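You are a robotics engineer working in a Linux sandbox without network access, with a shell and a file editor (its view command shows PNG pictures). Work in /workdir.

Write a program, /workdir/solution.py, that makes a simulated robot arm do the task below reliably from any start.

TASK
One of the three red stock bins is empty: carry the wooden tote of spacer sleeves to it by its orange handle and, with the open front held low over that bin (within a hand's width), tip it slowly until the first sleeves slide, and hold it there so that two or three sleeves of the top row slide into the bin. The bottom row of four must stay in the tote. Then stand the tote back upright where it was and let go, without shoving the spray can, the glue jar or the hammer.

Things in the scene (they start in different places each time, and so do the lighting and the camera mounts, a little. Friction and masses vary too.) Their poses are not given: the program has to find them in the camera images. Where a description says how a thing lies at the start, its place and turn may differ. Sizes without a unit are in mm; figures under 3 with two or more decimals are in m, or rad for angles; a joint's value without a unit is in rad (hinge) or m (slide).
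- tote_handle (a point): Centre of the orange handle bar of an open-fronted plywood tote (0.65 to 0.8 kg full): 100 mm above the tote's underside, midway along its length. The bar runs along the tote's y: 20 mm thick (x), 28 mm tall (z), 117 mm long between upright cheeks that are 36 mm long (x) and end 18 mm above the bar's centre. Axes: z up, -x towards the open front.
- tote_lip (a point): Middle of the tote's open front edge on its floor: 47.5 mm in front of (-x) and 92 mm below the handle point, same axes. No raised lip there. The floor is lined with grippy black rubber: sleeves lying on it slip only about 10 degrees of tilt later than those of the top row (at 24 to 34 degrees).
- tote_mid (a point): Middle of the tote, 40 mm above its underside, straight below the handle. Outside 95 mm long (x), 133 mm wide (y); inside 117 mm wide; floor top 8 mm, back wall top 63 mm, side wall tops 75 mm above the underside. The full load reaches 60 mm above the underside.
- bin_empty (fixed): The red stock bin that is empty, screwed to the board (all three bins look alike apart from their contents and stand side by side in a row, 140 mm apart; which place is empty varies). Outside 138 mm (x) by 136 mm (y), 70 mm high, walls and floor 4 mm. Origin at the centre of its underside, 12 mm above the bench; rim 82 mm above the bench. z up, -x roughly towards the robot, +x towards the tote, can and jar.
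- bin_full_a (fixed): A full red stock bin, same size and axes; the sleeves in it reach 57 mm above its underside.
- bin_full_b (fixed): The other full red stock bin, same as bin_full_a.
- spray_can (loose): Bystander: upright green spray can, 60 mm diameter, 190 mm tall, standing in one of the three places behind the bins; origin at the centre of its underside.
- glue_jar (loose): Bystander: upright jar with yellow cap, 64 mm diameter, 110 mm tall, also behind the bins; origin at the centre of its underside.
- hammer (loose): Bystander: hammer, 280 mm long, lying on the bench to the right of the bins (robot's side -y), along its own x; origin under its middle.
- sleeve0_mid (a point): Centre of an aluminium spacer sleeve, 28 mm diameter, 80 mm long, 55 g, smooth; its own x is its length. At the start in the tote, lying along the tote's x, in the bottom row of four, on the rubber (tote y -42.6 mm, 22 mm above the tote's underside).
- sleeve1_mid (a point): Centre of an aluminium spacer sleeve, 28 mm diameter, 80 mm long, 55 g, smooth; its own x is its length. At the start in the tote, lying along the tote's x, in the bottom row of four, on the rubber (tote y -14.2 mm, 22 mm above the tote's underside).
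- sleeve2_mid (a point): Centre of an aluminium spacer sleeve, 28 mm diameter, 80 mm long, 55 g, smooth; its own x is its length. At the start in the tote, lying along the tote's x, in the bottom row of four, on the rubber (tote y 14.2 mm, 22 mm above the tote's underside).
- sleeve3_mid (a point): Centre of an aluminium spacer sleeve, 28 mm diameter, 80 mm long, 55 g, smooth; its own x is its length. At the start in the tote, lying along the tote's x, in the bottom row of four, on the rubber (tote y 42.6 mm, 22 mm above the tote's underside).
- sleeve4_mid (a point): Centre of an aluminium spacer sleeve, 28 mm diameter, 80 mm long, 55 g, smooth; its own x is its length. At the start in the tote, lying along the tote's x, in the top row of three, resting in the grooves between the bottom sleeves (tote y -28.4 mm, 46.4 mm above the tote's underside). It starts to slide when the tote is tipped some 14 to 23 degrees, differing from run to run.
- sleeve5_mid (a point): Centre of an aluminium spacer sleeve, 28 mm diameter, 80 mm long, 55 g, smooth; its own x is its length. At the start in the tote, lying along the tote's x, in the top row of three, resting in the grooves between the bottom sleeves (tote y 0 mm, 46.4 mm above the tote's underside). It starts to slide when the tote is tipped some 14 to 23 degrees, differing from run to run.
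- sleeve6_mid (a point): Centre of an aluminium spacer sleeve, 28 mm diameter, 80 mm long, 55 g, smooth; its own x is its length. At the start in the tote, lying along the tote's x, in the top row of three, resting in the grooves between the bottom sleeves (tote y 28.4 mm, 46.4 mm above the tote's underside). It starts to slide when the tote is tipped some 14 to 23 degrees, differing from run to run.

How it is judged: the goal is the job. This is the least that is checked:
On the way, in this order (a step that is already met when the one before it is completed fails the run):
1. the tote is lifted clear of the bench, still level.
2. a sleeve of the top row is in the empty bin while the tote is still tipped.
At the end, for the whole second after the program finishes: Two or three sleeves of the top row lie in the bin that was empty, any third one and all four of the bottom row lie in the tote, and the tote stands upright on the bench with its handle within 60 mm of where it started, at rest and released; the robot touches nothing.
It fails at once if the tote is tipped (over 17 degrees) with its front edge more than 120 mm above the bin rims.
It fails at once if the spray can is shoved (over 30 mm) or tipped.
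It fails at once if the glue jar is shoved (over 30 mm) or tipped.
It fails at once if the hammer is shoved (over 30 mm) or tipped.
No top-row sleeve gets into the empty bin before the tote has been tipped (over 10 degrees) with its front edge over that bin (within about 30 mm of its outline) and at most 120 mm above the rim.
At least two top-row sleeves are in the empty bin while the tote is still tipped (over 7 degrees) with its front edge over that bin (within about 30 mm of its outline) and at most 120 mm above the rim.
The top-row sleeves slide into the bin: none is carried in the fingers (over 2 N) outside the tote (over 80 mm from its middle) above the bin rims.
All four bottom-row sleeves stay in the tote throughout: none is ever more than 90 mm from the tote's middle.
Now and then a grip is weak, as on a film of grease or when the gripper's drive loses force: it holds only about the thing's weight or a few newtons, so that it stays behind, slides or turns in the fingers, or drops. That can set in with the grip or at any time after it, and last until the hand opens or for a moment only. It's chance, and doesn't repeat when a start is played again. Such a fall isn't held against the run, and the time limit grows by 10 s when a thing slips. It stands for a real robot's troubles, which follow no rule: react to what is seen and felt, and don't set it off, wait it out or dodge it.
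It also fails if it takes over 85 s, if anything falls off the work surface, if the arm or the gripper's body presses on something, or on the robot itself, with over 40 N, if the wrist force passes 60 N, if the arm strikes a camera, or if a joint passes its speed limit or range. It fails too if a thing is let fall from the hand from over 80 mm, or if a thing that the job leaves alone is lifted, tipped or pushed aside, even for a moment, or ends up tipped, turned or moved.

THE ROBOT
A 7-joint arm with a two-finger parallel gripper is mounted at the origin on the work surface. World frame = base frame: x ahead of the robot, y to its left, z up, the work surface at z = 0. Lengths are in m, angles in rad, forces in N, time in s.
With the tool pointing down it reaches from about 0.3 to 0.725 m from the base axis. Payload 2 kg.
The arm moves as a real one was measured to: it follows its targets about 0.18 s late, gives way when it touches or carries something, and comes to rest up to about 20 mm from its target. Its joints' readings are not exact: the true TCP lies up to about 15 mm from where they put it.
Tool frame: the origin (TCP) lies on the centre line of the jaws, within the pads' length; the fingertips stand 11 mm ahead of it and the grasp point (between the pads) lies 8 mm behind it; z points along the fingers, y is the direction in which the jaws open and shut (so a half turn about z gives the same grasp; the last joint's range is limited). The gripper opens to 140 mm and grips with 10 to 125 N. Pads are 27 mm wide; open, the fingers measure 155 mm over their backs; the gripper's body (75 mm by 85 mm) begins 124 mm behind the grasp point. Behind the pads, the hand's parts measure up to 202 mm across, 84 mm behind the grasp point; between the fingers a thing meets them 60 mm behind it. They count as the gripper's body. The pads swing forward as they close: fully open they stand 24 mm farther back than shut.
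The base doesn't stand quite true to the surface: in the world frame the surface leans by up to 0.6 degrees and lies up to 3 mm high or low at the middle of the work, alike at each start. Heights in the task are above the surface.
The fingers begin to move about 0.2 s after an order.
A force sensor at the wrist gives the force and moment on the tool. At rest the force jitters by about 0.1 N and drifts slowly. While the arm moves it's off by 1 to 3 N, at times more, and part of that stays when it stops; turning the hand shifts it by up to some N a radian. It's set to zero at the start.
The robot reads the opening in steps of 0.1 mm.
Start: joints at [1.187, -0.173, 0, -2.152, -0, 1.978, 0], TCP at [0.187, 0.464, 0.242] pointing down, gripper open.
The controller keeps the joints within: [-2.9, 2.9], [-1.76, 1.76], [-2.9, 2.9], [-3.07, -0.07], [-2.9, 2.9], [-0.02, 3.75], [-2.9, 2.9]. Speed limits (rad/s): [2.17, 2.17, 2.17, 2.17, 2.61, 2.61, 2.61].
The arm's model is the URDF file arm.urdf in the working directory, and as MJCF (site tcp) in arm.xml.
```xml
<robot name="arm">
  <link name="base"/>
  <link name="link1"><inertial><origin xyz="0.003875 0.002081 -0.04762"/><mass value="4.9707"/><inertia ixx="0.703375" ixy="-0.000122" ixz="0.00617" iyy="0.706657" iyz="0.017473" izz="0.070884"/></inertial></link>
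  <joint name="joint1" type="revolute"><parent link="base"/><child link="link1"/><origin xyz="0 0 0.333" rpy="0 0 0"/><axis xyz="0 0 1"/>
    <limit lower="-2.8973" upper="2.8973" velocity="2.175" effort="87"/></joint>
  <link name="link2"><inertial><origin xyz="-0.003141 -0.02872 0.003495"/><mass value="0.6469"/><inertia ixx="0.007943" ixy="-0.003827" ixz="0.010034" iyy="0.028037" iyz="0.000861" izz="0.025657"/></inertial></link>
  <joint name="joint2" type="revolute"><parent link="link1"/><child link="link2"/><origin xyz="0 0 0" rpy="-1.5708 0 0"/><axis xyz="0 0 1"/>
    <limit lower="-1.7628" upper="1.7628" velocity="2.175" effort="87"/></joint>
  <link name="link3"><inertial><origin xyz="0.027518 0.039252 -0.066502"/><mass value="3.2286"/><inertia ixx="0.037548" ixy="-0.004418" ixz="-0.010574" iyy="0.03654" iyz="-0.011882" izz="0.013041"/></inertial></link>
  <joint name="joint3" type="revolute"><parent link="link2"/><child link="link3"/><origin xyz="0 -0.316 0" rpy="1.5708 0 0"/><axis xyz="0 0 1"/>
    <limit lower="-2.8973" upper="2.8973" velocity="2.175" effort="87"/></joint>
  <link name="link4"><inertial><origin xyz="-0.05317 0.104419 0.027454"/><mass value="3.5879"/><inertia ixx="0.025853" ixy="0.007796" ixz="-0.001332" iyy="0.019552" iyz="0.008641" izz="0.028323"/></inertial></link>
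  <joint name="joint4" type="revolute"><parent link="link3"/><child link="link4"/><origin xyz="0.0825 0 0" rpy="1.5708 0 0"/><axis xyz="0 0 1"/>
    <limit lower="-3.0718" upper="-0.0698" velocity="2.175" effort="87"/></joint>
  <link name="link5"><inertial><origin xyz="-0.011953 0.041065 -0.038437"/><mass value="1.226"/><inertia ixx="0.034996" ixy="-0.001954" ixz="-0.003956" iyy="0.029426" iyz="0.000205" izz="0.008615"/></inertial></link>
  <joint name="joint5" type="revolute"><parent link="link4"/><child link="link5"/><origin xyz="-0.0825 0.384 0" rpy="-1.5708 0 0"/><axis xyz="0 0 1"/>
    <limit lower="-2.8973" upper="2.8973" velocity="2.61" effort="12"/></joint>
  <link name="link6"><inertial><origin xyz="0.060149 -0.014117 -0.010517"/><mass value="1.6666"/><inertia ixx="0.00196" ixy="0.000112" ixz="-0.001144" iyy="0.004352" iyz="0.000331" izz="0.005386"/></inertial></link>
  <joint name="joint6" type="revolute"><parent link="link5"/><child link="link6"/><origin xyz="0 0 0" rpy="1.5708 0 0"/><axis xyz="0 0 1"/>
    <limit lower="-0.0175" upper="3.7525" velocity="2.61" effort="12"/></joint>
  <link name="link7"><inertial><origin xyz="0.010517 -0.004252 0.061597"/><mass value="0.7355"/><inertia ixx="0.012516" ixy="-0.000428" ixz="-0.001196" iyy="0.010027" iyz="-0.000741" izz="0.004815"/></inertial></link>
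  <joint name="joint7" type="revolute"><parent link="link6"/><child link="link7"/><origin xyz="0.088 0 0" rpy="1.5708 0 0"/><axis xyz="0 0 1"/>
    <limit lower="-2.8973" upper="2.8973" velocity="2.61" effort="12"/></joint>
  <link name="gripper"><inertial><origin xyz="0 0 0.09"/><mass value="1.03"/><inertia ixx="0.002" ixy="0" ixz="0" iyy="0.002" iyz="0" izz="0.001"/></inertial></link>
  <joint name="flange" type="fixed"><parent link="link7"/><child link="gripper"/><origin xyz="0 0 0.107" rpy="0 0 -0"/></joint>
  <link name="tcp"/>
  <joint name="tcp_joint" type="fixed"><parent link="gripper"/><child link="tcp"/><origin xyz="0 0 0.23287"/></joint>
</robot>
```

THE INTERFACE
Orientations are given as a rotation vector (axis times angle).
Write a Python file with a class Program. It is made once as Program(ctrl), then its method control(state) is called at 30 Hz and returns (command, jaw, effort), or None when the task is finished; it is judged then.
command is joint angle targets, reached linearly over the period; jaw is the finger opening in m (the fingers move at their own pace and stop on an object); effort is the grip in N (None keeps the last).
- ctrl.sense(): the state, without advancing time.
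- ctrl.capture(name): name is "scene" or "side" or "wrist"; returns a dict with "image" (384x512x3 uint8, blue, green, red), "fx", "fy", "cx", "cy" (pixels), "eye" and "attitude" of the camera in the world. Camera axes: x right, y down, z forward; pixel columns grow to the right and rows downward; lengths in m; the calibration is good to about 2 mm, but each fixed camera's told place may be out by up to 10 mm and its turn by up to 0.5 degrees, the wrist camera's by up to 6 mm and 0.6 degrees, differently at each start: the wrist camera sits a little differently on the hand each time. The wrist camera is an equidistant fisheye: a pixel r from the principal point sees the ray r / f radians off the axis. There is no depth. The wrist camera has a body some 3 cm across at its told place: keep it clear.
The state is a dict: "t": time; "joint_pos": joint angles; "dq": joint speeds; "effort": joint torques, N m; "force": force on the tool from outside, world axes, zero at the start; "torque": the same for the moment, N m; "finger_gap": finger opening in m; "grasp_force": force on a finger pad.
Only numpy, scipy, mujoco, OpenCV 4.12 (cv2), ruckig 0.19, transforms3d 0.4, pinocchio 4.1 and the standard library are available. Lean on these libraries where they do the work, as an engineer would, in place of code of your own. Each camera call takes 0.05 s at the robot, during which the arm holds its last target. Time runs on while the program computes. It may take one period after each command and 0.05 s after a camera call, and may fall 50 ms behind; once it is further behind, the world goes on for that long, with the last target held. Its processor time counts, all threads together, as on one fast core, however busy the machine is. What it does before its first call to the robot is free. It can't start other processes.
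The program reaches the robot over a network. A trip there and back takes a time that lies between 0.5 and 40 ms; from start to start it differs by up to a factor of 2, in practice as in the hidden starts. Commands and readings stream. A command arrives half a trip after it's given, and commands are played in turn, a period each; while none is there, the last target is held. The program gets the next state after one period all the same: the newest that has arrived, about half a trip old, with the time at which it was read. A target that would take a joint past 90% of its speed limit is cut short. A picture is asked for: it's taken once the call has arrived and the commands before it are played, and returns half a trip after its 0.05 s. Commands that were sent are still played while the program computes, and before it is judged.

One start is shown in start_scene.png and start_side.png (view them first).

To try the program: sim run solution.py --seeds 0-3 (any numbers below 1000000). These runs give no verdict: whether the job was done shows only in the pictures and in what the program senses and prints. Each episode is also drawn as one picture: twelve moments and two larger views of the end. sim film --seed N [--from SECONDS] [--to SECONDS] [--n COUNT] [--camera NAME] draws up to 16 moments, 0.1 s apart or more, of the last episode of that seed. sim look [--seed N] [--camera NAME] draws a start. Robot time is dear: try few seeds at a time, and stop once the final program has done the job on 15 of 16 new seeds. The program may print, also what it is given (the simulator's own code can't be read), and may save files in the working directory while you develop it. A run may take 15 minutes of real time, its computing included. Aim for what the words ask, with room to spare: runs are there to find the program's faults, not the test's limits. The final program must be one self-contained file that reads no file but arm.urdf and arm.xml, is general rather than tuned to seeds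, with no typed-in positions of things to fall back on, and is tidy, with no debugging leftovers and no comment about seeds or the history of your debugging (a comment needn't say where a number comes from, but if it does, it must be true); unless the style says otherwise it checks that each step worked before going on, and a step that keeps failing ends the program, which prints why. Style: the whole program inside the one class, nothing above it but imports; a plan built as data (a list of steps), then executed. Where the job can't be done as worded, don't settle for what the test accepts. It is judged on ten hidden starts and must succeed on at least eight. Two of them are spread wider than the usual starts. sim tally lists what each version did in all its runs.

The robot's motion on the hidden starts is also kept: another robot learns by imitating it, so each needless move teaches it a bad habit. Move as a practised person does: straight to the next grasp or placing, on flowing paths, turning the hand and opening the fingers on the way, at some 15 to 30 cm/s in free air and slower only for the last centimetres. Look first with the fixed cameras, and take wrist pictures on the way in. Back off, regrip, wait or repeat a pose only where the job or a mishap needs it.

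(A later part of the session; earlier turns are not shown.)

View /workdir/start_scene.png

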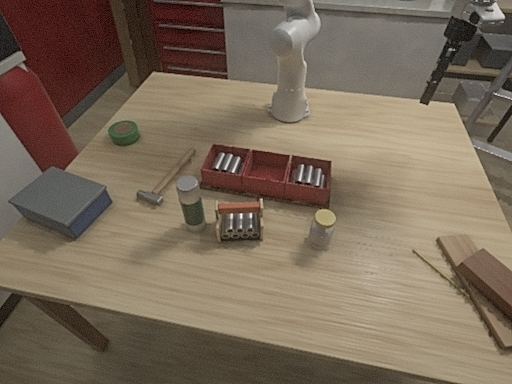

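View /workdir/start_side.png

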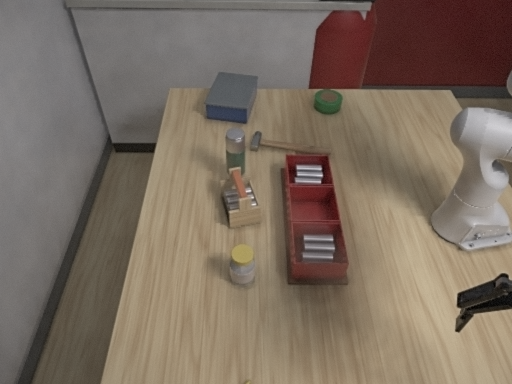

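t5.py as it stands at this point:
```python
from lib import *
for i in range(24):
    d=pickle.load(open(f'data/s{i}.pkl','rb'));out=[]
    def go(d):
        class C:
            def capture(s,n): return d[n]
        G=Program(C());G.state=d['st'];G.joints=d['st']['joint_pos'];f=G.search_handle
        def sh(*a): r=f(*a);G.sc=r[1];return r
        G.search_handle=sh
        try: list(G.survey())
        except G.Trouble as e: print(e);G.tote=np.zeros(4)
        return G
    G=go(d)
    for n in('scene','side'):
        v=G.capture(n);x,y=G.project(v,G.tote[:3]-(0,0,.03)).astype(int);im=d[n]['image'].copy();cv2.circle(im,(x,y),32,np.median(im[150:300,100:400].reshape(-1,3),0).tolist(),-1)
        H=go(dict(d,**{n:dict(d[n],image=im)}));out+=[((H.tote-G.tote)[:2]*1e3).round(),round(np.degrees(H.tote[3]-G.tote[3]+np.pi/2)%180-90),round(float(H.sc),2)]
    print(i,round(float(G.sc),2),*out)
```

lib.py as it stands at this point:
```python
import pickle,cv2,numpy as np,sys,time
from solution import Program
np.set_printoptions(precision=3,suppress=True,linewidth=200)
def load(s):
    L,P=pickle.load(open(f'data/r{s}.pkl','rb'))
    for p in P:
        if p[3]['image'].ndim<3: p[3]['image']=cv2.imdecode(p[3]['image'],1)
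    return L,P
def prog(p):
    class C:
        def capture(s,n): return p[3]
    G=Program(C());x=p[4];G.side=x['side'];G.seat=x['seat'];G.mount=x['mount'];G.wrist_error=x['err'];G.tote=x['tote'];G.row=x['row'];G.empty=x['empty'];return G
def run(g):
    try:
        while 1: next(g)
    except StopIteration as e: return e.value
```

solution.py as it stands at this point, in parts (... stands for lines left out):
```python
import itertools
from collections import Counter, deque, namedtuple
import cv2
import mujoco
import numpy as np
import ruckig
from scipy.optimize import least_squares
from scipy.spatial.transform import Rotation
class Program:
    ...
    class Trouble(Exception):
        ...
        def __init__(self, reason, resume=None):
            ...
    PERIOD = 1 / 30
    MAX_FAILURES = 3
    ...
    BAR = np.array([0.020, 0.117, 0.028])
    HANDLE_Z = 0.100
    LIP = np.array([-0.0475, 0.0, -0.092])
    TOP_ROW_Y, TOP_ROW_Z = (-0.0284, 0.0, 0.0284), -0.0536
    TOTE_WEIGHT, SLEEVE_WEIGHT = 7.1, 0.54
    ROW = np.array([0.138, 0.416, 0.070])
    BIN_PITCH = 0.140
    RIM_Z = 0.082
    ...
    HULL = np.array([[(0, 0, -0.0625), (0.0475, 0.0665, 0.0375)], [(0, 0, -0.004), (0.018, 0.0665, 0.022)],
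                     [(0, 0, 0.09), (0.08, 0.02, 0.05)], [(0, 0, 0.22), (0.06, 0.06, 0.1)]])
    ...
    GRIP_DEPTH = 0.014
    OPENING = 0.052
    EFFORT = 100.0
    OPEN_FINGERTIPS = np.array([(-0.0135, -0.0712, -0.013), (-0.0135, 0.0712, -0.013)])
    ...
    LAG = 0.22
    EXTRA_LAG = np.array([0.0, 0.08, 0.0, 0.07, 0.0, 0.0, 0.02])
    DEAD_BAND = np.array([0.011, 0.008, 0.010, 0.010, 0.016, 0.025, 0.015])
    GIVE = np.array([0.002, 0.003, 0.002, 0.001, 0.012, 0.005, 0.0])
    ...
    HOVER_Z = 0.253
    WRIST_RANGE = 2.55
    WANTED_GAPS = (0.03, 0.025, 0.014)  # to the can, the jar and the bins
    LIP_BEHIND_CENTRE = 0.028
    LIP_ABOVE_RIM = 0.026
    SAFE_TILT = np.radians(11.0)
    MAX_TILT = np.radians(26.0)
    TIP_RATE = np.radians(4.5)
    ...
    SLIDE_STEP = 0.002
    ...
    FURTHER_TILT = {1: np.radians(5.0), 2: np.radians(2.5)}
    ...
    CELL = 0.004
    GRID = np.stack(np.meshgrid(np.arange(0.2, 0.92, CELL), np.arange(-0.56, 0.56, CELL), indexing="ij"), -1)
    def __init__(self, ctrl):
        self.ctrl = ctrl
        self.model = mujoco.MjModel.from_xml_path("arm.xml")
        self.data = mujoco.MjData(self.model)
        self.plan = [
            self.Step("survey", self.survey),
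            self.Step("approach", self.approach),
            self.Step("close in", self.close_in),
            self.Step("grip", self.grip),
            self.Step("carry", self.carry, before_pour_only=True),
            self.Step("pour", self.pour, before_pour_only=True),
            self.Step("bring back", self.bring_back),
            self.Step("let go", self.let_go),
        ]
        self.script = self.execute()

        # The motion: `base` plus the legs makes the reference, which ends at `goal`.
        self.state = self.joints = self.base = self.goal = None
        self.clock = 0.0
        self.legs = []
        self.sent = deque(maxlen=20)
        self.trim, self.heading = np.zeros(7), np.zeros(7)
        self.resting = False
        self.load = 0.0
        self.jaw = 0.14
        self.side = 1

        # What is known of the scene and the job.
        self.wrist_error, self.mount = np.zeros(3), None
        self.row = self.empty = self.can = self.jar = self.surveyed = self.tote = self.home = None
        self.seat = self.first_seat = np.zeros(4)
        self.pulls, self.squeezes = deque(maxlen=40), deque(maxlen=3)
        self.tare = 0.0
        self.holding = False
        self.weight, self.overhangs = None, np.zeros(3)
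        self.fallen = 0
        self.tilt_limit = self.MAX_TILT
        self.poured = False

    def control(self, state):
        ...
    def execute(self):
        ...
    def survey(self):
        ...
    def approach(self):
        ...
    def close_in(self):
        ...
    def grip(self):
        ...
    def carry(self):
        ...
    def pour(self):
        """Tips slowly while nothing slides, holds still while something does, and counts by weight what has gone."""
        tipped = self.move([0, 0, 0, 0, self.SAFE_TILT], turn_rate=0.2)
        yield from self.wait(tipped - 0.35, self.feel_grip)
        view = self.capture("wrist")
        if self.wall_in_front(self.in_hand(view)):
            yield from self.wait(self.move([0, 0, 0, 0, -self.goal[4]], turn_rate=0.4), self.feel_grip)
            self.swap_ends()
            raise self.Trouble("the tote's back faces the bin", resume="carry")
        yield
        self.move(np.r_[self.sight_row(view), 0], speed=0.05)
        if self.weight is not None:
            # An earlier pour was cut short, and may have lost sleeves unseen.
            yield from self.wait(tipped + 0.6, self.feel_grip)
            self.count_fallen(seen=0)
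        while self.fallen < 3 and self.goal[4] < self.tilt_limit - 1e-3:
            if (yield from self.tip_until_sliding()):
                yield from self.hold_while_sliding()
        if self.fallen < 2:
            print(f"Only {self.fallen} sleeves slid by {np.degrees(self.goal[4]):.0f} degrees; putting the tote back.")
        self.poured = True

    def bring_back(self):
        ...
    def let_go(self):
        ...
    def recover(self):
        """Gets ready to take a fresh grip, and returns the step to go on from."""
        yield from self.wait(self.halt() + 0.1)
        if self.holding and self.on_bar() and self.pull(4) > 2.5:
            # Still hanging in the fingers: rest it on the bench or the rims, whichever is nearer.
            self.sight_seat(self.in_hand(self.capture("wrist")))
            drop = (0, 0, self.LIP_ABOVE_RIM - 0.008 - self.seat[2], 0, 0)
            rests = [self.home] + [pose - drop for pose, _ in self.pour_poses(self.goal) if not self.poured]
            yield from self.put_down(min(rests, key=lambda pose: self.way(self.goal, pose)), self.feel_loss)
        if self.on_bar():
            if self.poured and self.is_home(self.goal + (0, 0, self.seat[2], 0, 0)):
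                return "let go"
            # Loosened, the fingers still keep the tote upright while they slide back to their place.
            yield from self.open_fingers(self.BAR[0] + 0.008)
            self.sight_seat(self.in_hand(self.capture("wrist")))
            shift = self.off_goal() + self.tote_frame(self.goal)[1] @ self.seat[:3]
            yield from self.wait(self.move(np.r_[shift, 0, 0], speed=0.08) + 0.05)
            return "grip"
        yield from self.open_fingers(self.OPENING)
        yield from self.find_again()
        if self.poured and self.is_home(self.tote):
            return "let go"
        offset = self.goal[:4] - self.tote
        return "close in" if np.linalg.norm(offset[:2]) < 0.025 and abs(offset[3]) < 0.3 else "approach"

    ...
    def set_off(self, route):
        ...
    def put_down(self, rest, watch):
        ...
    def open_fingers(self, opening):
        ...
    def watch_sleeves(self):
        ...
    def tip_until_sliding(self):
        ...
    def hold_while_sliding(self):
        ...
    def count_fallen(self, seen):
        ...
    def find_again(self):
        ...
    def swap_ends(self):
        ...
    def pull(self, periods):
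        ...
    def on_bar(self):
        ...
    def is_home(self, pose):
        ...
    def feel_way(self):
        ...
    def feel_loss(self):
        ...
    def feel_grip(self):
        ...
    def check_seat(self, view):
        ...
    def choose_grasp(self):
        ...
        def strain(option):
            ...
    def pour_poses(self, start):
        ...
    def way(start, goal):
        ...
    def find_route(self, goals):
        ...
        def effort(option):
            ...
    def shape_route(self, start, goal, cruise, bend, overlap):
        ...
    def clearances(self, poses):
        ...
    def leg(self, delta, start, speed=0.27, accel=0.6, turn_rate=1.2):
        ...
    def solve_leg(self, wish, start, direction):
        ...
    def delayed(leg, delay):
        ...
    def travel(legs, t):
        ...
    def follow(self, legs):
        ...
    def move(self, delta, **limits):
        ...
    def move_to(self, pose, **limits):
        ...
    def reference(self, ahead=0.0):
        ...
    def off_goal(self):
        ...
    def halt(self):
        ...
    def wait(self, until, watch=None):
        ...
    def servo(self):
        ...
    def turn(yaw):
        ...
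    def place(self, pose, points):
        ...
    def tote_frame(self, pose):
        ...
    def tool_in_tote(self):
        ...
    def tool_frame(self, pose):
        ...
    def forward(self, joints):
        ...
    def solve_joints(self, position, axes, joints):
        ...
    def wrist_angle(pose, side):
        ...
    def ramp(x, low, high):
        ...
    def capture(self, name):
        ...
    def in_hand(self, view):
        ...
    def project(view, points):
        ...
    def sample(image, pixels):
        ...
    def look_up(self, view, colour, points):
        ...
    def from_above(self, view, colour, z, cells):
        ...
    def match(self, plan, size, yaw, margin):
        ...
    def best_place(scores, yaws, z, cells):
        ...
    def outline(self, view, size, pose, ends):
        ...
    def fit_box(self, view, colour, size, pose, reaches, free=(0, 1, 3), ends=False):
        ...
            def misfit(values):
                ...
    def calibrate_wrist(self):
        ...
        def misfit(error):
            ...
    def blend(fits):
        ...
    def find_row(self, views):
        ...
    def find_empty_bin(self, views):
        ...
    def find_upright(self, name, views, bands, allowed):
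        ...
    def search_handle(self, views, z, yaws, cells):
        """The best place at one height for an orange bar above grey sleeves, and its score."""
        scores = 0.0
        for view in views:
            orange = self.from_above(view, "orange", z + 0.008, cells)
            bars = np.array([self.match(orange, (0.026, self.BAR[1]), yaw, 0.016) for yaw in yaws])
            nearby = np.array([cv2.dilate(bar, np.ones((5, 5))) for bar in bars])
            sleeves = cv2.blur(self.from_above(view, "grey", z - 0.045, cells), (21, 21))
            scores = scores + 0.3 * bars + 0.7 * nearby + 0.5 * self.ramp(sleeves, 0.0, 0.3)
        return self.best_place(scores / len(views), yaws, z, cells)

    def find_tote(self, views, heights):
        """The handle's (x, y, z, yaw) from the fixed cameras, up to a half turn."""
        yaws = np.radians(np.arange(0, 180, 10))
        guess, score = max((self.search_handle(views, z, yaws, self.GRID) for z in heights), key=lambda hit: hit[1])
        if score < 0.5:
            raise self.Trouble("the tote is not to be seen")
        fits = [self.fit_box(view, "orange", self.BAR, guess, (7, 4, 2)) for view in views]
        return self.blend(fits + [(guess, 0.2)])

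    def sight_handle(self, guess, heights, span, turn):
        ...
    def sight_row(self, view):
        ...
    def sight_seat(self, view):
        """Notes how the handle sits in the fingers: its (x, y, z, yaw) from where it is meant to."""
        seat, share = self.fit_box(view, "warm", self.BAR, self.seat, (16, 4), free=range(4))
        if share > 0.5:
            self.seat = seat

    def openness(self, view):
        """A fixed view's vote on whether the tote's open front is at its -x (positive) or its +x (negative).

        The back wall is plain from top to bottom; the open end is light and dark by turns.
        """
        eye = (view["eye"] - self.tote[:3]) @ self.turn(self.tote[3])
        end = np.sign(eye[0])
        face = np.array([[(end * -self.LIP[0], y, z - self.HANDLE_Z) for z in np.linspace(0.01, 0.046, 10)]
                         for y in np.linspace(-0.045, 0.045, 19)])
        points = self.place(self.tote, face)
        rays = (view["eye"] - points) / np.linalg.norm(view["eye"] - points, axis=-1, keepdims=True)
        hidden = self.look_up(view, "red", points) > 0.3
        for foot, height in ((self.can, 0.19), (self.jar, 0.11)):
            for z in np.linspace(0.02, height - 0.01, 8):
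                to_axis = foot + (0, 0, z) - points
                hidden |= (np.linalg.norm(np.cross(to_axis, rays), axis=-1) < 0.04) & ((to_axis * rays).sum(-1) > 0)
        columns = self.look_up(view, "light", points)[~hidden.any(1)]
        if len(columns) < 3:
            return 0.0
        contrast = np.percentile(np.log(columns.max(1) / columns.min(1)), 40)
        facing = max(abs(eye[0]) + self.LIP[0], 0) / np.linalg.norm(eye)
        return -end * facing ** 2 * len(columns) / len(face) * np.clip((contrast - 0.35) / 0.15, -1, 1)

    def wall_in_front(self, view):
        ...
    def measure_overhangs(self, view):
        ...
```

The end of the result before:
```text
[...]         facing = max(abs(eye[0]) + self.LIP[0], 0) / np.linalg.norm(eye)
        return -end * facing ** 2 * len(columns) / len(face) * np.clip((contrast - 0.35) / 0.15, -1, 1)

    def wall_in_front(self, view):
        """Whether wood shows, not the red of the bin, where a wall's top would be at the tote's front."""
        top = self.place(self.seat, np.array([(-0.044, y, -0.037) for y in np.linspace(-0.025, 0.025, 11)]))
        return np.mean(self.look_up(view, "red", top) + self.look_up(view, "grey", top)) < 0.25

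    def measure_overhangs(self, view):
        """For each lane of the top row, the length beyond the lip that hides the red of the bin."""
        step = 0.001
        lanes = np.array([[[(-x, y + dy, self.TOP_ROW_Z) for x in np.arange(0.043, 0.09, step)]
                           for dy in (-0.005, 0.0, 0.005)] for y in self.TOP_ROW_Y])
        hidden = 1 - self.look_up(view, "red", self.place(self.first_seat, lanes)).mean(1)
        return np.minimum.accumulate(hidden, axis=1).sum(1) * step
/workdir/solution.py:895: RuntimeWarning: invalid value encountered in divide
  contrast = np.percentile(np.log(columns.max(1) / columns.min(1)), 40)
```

```bash
cd /workdir; python - <<'E'
s=open('solution.py').read()
def rep(a,b):
    global s
    assert s.count(a)==1,a;s=s.replace(a,b)
rep('''        return self.best_place(scores / len(views), yaws, z, cells)''','''        if z < self.row[2] + self.HANDLE_Z:
            # A tote that stands on the bench is not within the row, whose full bins look much like it.
            scores *= np.any(np.abs((cells - self.row[:2]) @ self.turn(self.row[3])[:2, :2]) > self.ROW[:2] / 2 + 0.02, -1)
        return self.best_place(scores / len(views), yaws, z, cells)''')
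rep('''        if score < 0.5:
            raise self.Trouble("the tote is not''','''        if score < 0.45:
            raise self.Trouble("the tote is not''')
rep('''        hidden = self.look_up(view, "red", points) > 0.3
''','''        light = self.look_up(view, "light", points)
        hidden = (self.look_up(view, "red", points) > 0.3) | (light == 0)
''')
rep('columns = self.look_up(view, "light", points)[~hidden.any(1)]','columns = light[~hidden.any(1)]')
rep('        if share > 0.5:\n            self.seat','        if share > 0.5 and np.linalg.norm(seat[:3]) < 0.05:\n            self.seat')
rep('self.wait(self.halt() + 0.1)\n        if self.holding and self.on_bar() and self.pull(4) > 2.5','self.wait(self.halt() + self.LAG)\n        if self.holding and self.on_bar() and self.pull(4) > 2.2')
rep('and counts by weight what has gone','and counts what has gone')
open('solution.py','w').write(s)
E
python t5.py; wc -l solution.py; grep -o 'def [a-z_]*' solution.py | sort | uniq -d; python - <<'E'
from lib import *
from scipy.ndimage import median_filter as mf
for s in (0,1,2,3,4,9,13,16,20):
    L,P=load(s);F=np.array([-l['force'][2] for l in L if l['tag']=='bring back']);print(s,mf(F,5)[:-12].min().round(1),np.convolve(F,[.5,.5],'valid')[-25:].round(1)[::2],'close-in max',max(np.linalg.norm(l['force']) for l in L if l['tag']=='close in').round(1))
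E
sed -n 312,520p solution.py
```

```text
0 1.19 [-1. -3.] 2 0.65 [2. 4.] -1 0.59
1 1.13 [ 2. -2.] 2 0.64 [ -21. -153.] -9 0.53
2 1.1 [-5. -0.] -1 0.56 [5. 0.] 1 0.55
3 1.09 [  20. -124.] -2 0.53 [-5.  1.] -1 0.58
4 1.02 [-0. -2.] 2 0.63 [ -62. -705.] 89 0.5
5 1.15 [-0.  1.] -2 0.57 [ 0. -0.] 1 0.58
6 1.23 [ 1. -1.] 1 0.62 [-2.  2.] 0 0.63
7 1.13 [2. 1.] 3 0.61 [ -16. -140.] 31 0.54
8 1.08 [-3. -3.] 3 0.57 [-3.  3.] -4 0.52
9 1.02 [ 27. 461.] -65 0.54 [-2. -7.] -4 0.55
10 1.13 [2. 0.] -1 0.62 [-1. -0.] 1 0.55
11 1.26 [ 1. -0.] 3 0.66 [-1. -0.] -3 0.6
12 1.0 [ -38. -485.] 34 0.5 [-0. -1.] 2 0.57
13 1.12 [  64. -436.] -27 0.63 [  61. -435.] -17 0.63
14 1.18 [ 2. -0.] -2 0.62 [-2. -0.] 2 0.59
15 1.15 [1. 1.] -3 0.56 [-1. -2.] 2 0.61
16 0.94 [  -8. -558.] -26 0.5 [-0.  1.] 0 0.53
17 1.17 [ 2. -3.] -1 0.58 [-3.  4.] 0 0.6
18 1.23 [ 1. -2.] 1 0.62 [-2.  2.] -4 0.62
19 0.83 [  26. -428.] 11 0.53 [1. 3.] 1 0.55
20 1.27 [ 1. -3.] 2 0.65 [-2.  4.] -1 0.63
21 1.14 [-0.  2.] -2 0.63 [ 0. -1.] 1 0.55
22 1.24 [2. 0.] -3 0.62 [-1. -1.] 1 0.63
23 1.18 [-1.  1.] 1 0.58 [ 2. -1.] 0 0.61
914 solution.py
def __init__
def misfit
0 3.9 [6.4 7.3 6.9 6.8 5.7 5.  4.6 4.8 4.7 5.1 5.9 5.3 2.9] close-in max 2.5
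1 3.3 [6.1 6.1 5.1 4.9 4.6 4.3 4.8 5.3 5.6 5.3 5.3 2.5 2.4] close-in max 1.4
2 4.4 [7.6 6.4 6.2 5.8 5.4 5.6 6.1 5.6 5.7 6.  3.9 1.7 1.2] close-in max 2.0
3 4.1 [5.6 5.5 5.4 5.6 5.4 5.6 5.6 5.5 5.3 5.2 2.9 0.3 0.2] close-in max 1.5
4 4.0 [ 5.1  4.5  4.9  5.2  5.6  5.5  5.5  5.6  5.8  3.7  2.5  1.4 -0.1] close-in max 2.2
9 4.8 [ 7.6  7.   6.1  6.   5.8  5.9  6.1  6.2  6.   6.4  6.3 -1.   2.3] close-in max 1.6
13 4.4 [7.2 7.2 6.8 6.3 5.4 5.1 4.8 4.7 4.9 5.2 2.4 0.4 3.2] close-in max 1.7
16 4.3 [6.4 6.1 5.6 5.8 5.6 5.6 5.9 5.6 5.5 5.5 3.1 2.5 1.4] close-in max 1.5
20 3.7 [6.4 6.1 5.6 5.2 4.7 4.7 4.7 5.1 5.4 5.2 5.4 3.  3. ] close-in max 1.8
        deadline = self.clock + 1.0
        while self.state["finger_gap"] < opening - 0.004:
            if self.clock > deadline:
                raise self.Trouble("the fingers do not open")
            yield
        self.resting = False

    def watch_sleeves(self):
        """Takes the next picture of the load, and returns how far each lane's overhang has grown since the last."""
        yield from self.wait(self.clock + 2.5 * self.PERIOD, self.feel_grip)
        view = self.in_hand(self.capture("wrist"))
        self.check_seat(view)
        before, self.overhangs = self.overhangs, self.measure_overhangs(view)
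        return self.overhangs - before

    def tip_until_sliding(self):
        """Tips slowly towards the limit; stops and returns True once sleeves are seen to slide or felt to go."""
        end = self.move([0, 0, 0, 0, self.tilt_limit - self.goal[4]], turn_rate=self.TIP_RATE)
        yield from self.watch_sleeves()
        while self.clock < end + 0.5:
            growth = yield from self.watch_sleeves()
            self.weight = self.pull(self.pulls.maxlen)
            if growth.max() > self.SLIDE_STEP or self.pull(6) < self.weight - 2 * self.SLEEVE_WEIGHT:
                self.halt()
                return True
        return False

    def hold_while_sliding(self):
        """Keeps the tilt until the sleeves have come to rest, then counts those that went."""
        gone, moved, deadline = np.zeros(3, bool), self.clock, self.clock + 3.0
        while self.clock < min(moved + 0.35, deadline):
            growth = yield from self.watch_sleeves()
            if self.fallen + gone.sum() < 3 and np.abs(growth).max() > self.SLIDE_STEP:
                moved = self.clock
            gone |= growth < -0.018
        self.count_fallen(seen=int(gone.sum()))

    def count_fallen(self, seen):
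        """Counts the sleeves seen or felt to go; the weight of a single one is too slight to be trusted alone."""
        lost = round((self.weight - self.pull(12)) / self.SLEEVE_WEIGHT)
        if seen or lost >= 2:
            self.fallen = min(self.fallen + max(lost, seen), 3)
            self.tilt_limit = min(self.tilt_limit, self.goal[4] + self.FURTHER_TILT.get(self.fallen, 0.0))
            self.weight = self.pull(12)
            self.pulls = deque(list(self.pulls)[-12:], self.pulls.maxlen)

    def find_again(self):
        """Looks for a tote that is not in the fingers: below the hand, or else with the fixed cameras."""
        if self.goal[4] > 0.01 or self.goal[2] < self.tote[2] + 0.05:
            yield from self.wait(self.move([0, 0, 0.05, 0, -self.goal[4]], speed=0.2, turn_rate=0.7) + 0.1)
        bench = self.HANDLE_Z if self.home is None else self.home[2]
        heights = bench + np.linspace(0, self.RIM_Z, 3)
        try:
            self.tote = yield from self.sight_handle(self.goal[:4], heights, span=0.1, turn=45)
        except self.Trouble:
            rise = max(bench + self.RIM_Z + 0.11 - self.goal[2], 0.0)
            yield from self.wait(self.move([0, 0, rise, 0, 0], speed=0.2) + self.LAG)
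            self.tote = self.find_tote([self.capture(name) for name in ("scene", "side")], heights - bench + self.HANDLE_Z)
            self.tote[3] += np.pi * np.round((self.goal[3] - self.tote[3]) / np.pi)
            raise self.Trouble("the tote is not below the hand", resume="approach")

    def swap_ends(self):
        """Calls the tote's other end its front; the hand stays as it is."""
        half_turn = np.array([0, 0, 0, self.side * np.pi, 0])
        self.base, self.goal, self.tote = self.base + half_turn, self.goal + half_turn, self.tote + half_turn[:4]
        self.seat, self.first_seat = self.seat * (-1, -1, 1, 1), self.first_seat * (-1, -1, 1, 1)
        self.side = -self.side
        if self.home is not None:
            self.home = self.home + half_turn

    # ------------------------------------------------------------------ checks

    def pull(self, periods):
        """The weight that has hung on the hand over the last periods."""
        return np.median(list(self.pulls)[-periods:]) - self.tare

    def on_bar(self):
        return self.jaw == 0.0 and -0.006 < self.state["finger_gap"] - self.BAR[0] < 0.014

    def is_home(self, pose):
        return np.linalg.norm(pose[:2] - self.home[:2]) < 0.03 and abs(pose[2] - self.home[2]) < 0.025

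    def feel_way(self):
        if np.linalg.norm(self.state["force"]) > 10.0:
            raise self.Trouble("the fingers have met something on the way down")

    def feel_loss(self):
        if not self.on_bar():
            raise self.Trouble("the tote has slipped out of the fingers")

    def feel_grip(self):
        self.feel_loss()
        if max(self.squeezes) < 0.3 * self.EFFORT:
            raise self.Trouble("the grip has gone weak")
        if self.pull(5) < 1.2:
            raise self.Trouble("the tote's weight is off the hand")

    def check_seat(self, view):
        self.sight_seat(view)
        if np.linalg.norm((self.seat - self.first_seat)[1:3]) > 0.009:
            raise self.Trouble("the handle has slid in the fingers")

    # ------------------------------------------------------------------ routes

    def choose_grasp(self):
        """Takes the grasp that turns the last joint least yet leaves it room for the pour, and starts the reference."""
        grasp = np.r_[self.tote, 0]
        pour, _ = min(self.pour_poses(grasp), key=lambda option: self.way(grasp, option[0]) + option[1])

        def strain(option):
            side, laps = option
            angles = np.abs([self.wrist_angle(pose, side) - 2 * np.pi * laps for pose in (grasp, pour)])
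            return angles[0] + 20 * np.maximum(angles - self.WRIST_RANGE + 0.15, 0).sum()

        self.side, laps = min(itertools.product((1, -1), (-1, 0, 1)), key=strain)
        self.tote[3] += 2 * np.pi * laps
        position, axes = self.forward(self.joints)
        yaw = np.arctan2(axes[1, 0], axes[0, 0]) - self.side * np.pi / 2
        self.base = self.goal = np.r_[position + (0, 0, self.GRIP_DEPTH), yaw, 0]

    def pour_poses(self, start):
        """The level poses, square to the empty bin, from which the tote can be tipped into it, each with a handicap.

        Those that hang the tote over the next bin are favoured: there the rims are just under all of it.
        """
        centre = self.place(self.row, np.array([0, self.empty * self.BIN_PITCH, self.ROW[2] / 2 + self.LIP_ABOVE_RIM]))
        tilts = np.outer(np.linspace(0, self.MAX_TILT, 4), np.eye(5)[4])
        nearest = np.round((start[3] - self.row[3]) / (np.pi / 2))
        options, gaps = [], []
        for yaw in self.row[3] + (nearest + np.arange(-2, 3)) * np.pi / 2:
            pose = np.r_[centre + self.turn(yaw) @ ((self.LIP_BEHIND_CENTRE, 0, 0) - self.LIP - self.seat[:3]), yaw, 0]
            if self.base is None or abs(self.wrist_angle(pose, self.side)) < self.WRIST_RANGE:
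                behind = np.round(np.sin(yaw - self.row[3]))
                options.append((pose, 0.0 if behind and abs(self.empty + behind) <= 1 else 0.28))
                gaps.append(self.clearances(pose + tilts)[:2].min())
        return [option for option, gap in zip(options, gaps) if gap >= min(0.03, max(gaps))]

    @staticmethod
    def way(start, goal):
        """The length of a move across the bench, counting a radian of turn as 15 cm."""
        return np.linalg.norm((goal - start)[:2]) + 0.15 * abs(goal[3] - start[3])

    def find_route(self, goals):
        """The shortest way up, across and down to one of the (pose, handicap) goals that keeps clear of everything."""
        start = self.goal.copy()
        lowest = self.row[2] + self.ROW[2] / 2 + self.HANDLE_Z + 0.026 - self.seat[2]
        bends = [None] + list(itertools.product((0.15, 0.5, 0.85), (-0.05, 0.05, -0.11, 0.11), (None, 0.0, 1.0)))
        options = itertools.product(goals, (0.0, 0.03, 0.115), bends, (0.55, 0.3))

        def effort(option):
            (goal, handicap), climb, bend, overlap = option
            detour = 0.05 + abs(bend[1]) + 0.04 * (bend[2] is not None) if bend else 0.0
            return self.way(start, goal) + handicap + 3 * climb + detour - 0.1 * overlap

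        best, least = None, np.inf
        for n, ((goal, _), climb, bend, overlap) in enumerate(sorted(options, key=effort)):
            route = self.shape_route(start, goal, lowest + climb, bend, overlap)
            times = np.linspace(0, max(leg.end for leg in route), 40)
            gaps = self.clearances(np.array([start + self.travel(route, t) for t in times]))
            wanted = np.minimum(self.WANTED_GAPS, np.minimum(gaps[:, 0], gaps[:, -1]) - 0.003)
            shortfall = (wanted - gaps.min(1)).max()
            if shortfall < least:
                best, least = route, shortfall
            if shortfall <= 0:
                break
            if n % 12 == 11:
                yield
        return best

    def shape_route(self, start, goal, cruise, bend, overlap):
        """Legs that overlap by some seconds: up and level, across while turning, and down.

        A bend is (share of the way, offset to the side, share of the turn before it or None for an even turn).
        """
        across = (goal - start) * (1, 1, 0, 1, 0)
        if self.way(start, goal) < 0.02 and goal[2] < start[2] + 0.005:
            return [self.leg(goal - start, 0.0, speed=0.2, turn_rate=0.45)]
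        cruise = max(cruise, start[2], goal[2])
        parts = [across]
        if bend:
            share, offset, turned = bend
            sideways = np.array([-across[1], across[0]]) / (np.linalg.norm(across[:2]) + 1e-9)
            first = np.r_[share * across[:2] + offset * sideways, 0, across[3] * (share if turned is None else turned), 0]
            parts = [first, across - first]
        route = [self.leg([0, 0, cruise - start[2], 0, -start[4]], 0.0, speed=0.2, accel=0.5, turn_rate=0.45)]
        begin = max(route[0].end - overlap, 0.0)
        for part in parts:
            route.append(self.leg(part, begin))
            begin = max(begin, route[-1].end - 0.55)
        down = self.leg([0, 0, goal[2] - cruise, 0, 0], 0.0, speed=0.2, accel=0.45)
        return route + [self.delayed(down, max(leg.end for leg in route) - min(overlap, down.end))]

    def clearances(self, poses):
        """The gaps between the carried tote or the hand and the can, the jar and the bins, at each pose."""
        rim = [(x, y, self.ROW[2] / 2) for x in np.linspace(-0.5, 0.5, 3) * self.ROW[0]
               for y in np.linspace(-0.5, 0.5, 13) * self.ROW[1]]
        obstacles = [(self.can + np.outer(np.linspace(0.02, 0.175, 7), (0, 0, 1)), 0.031),
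                     (self.jar + np.outer(np.linspace(0.02, 0.09, 4), (0, 0, 1)), 0.033),
                     (self.place(self.row, np.array(rim)), 0.0)]
        origins, axes = self.tote_frame(poses + (0, 0, self.seat[2], 0, 0))
        gaps = []
        for points, radius in obstacles:
            local = (points[None] - origins[:, None]) @ axes
            outside = np.abs(local[:, :, None] - self.HULL[:, 0]) - self.HULL[:, 1]
            depth = np.linalg.norm(np.maximum(outside, 0), axis=-1) + np.minimum(outside.max(-1), 0)
            gaps.append(depth.min((1, 2)) - radius)
        return np.array(gaps)

    # ------------------------------------------------------------------ motion
```

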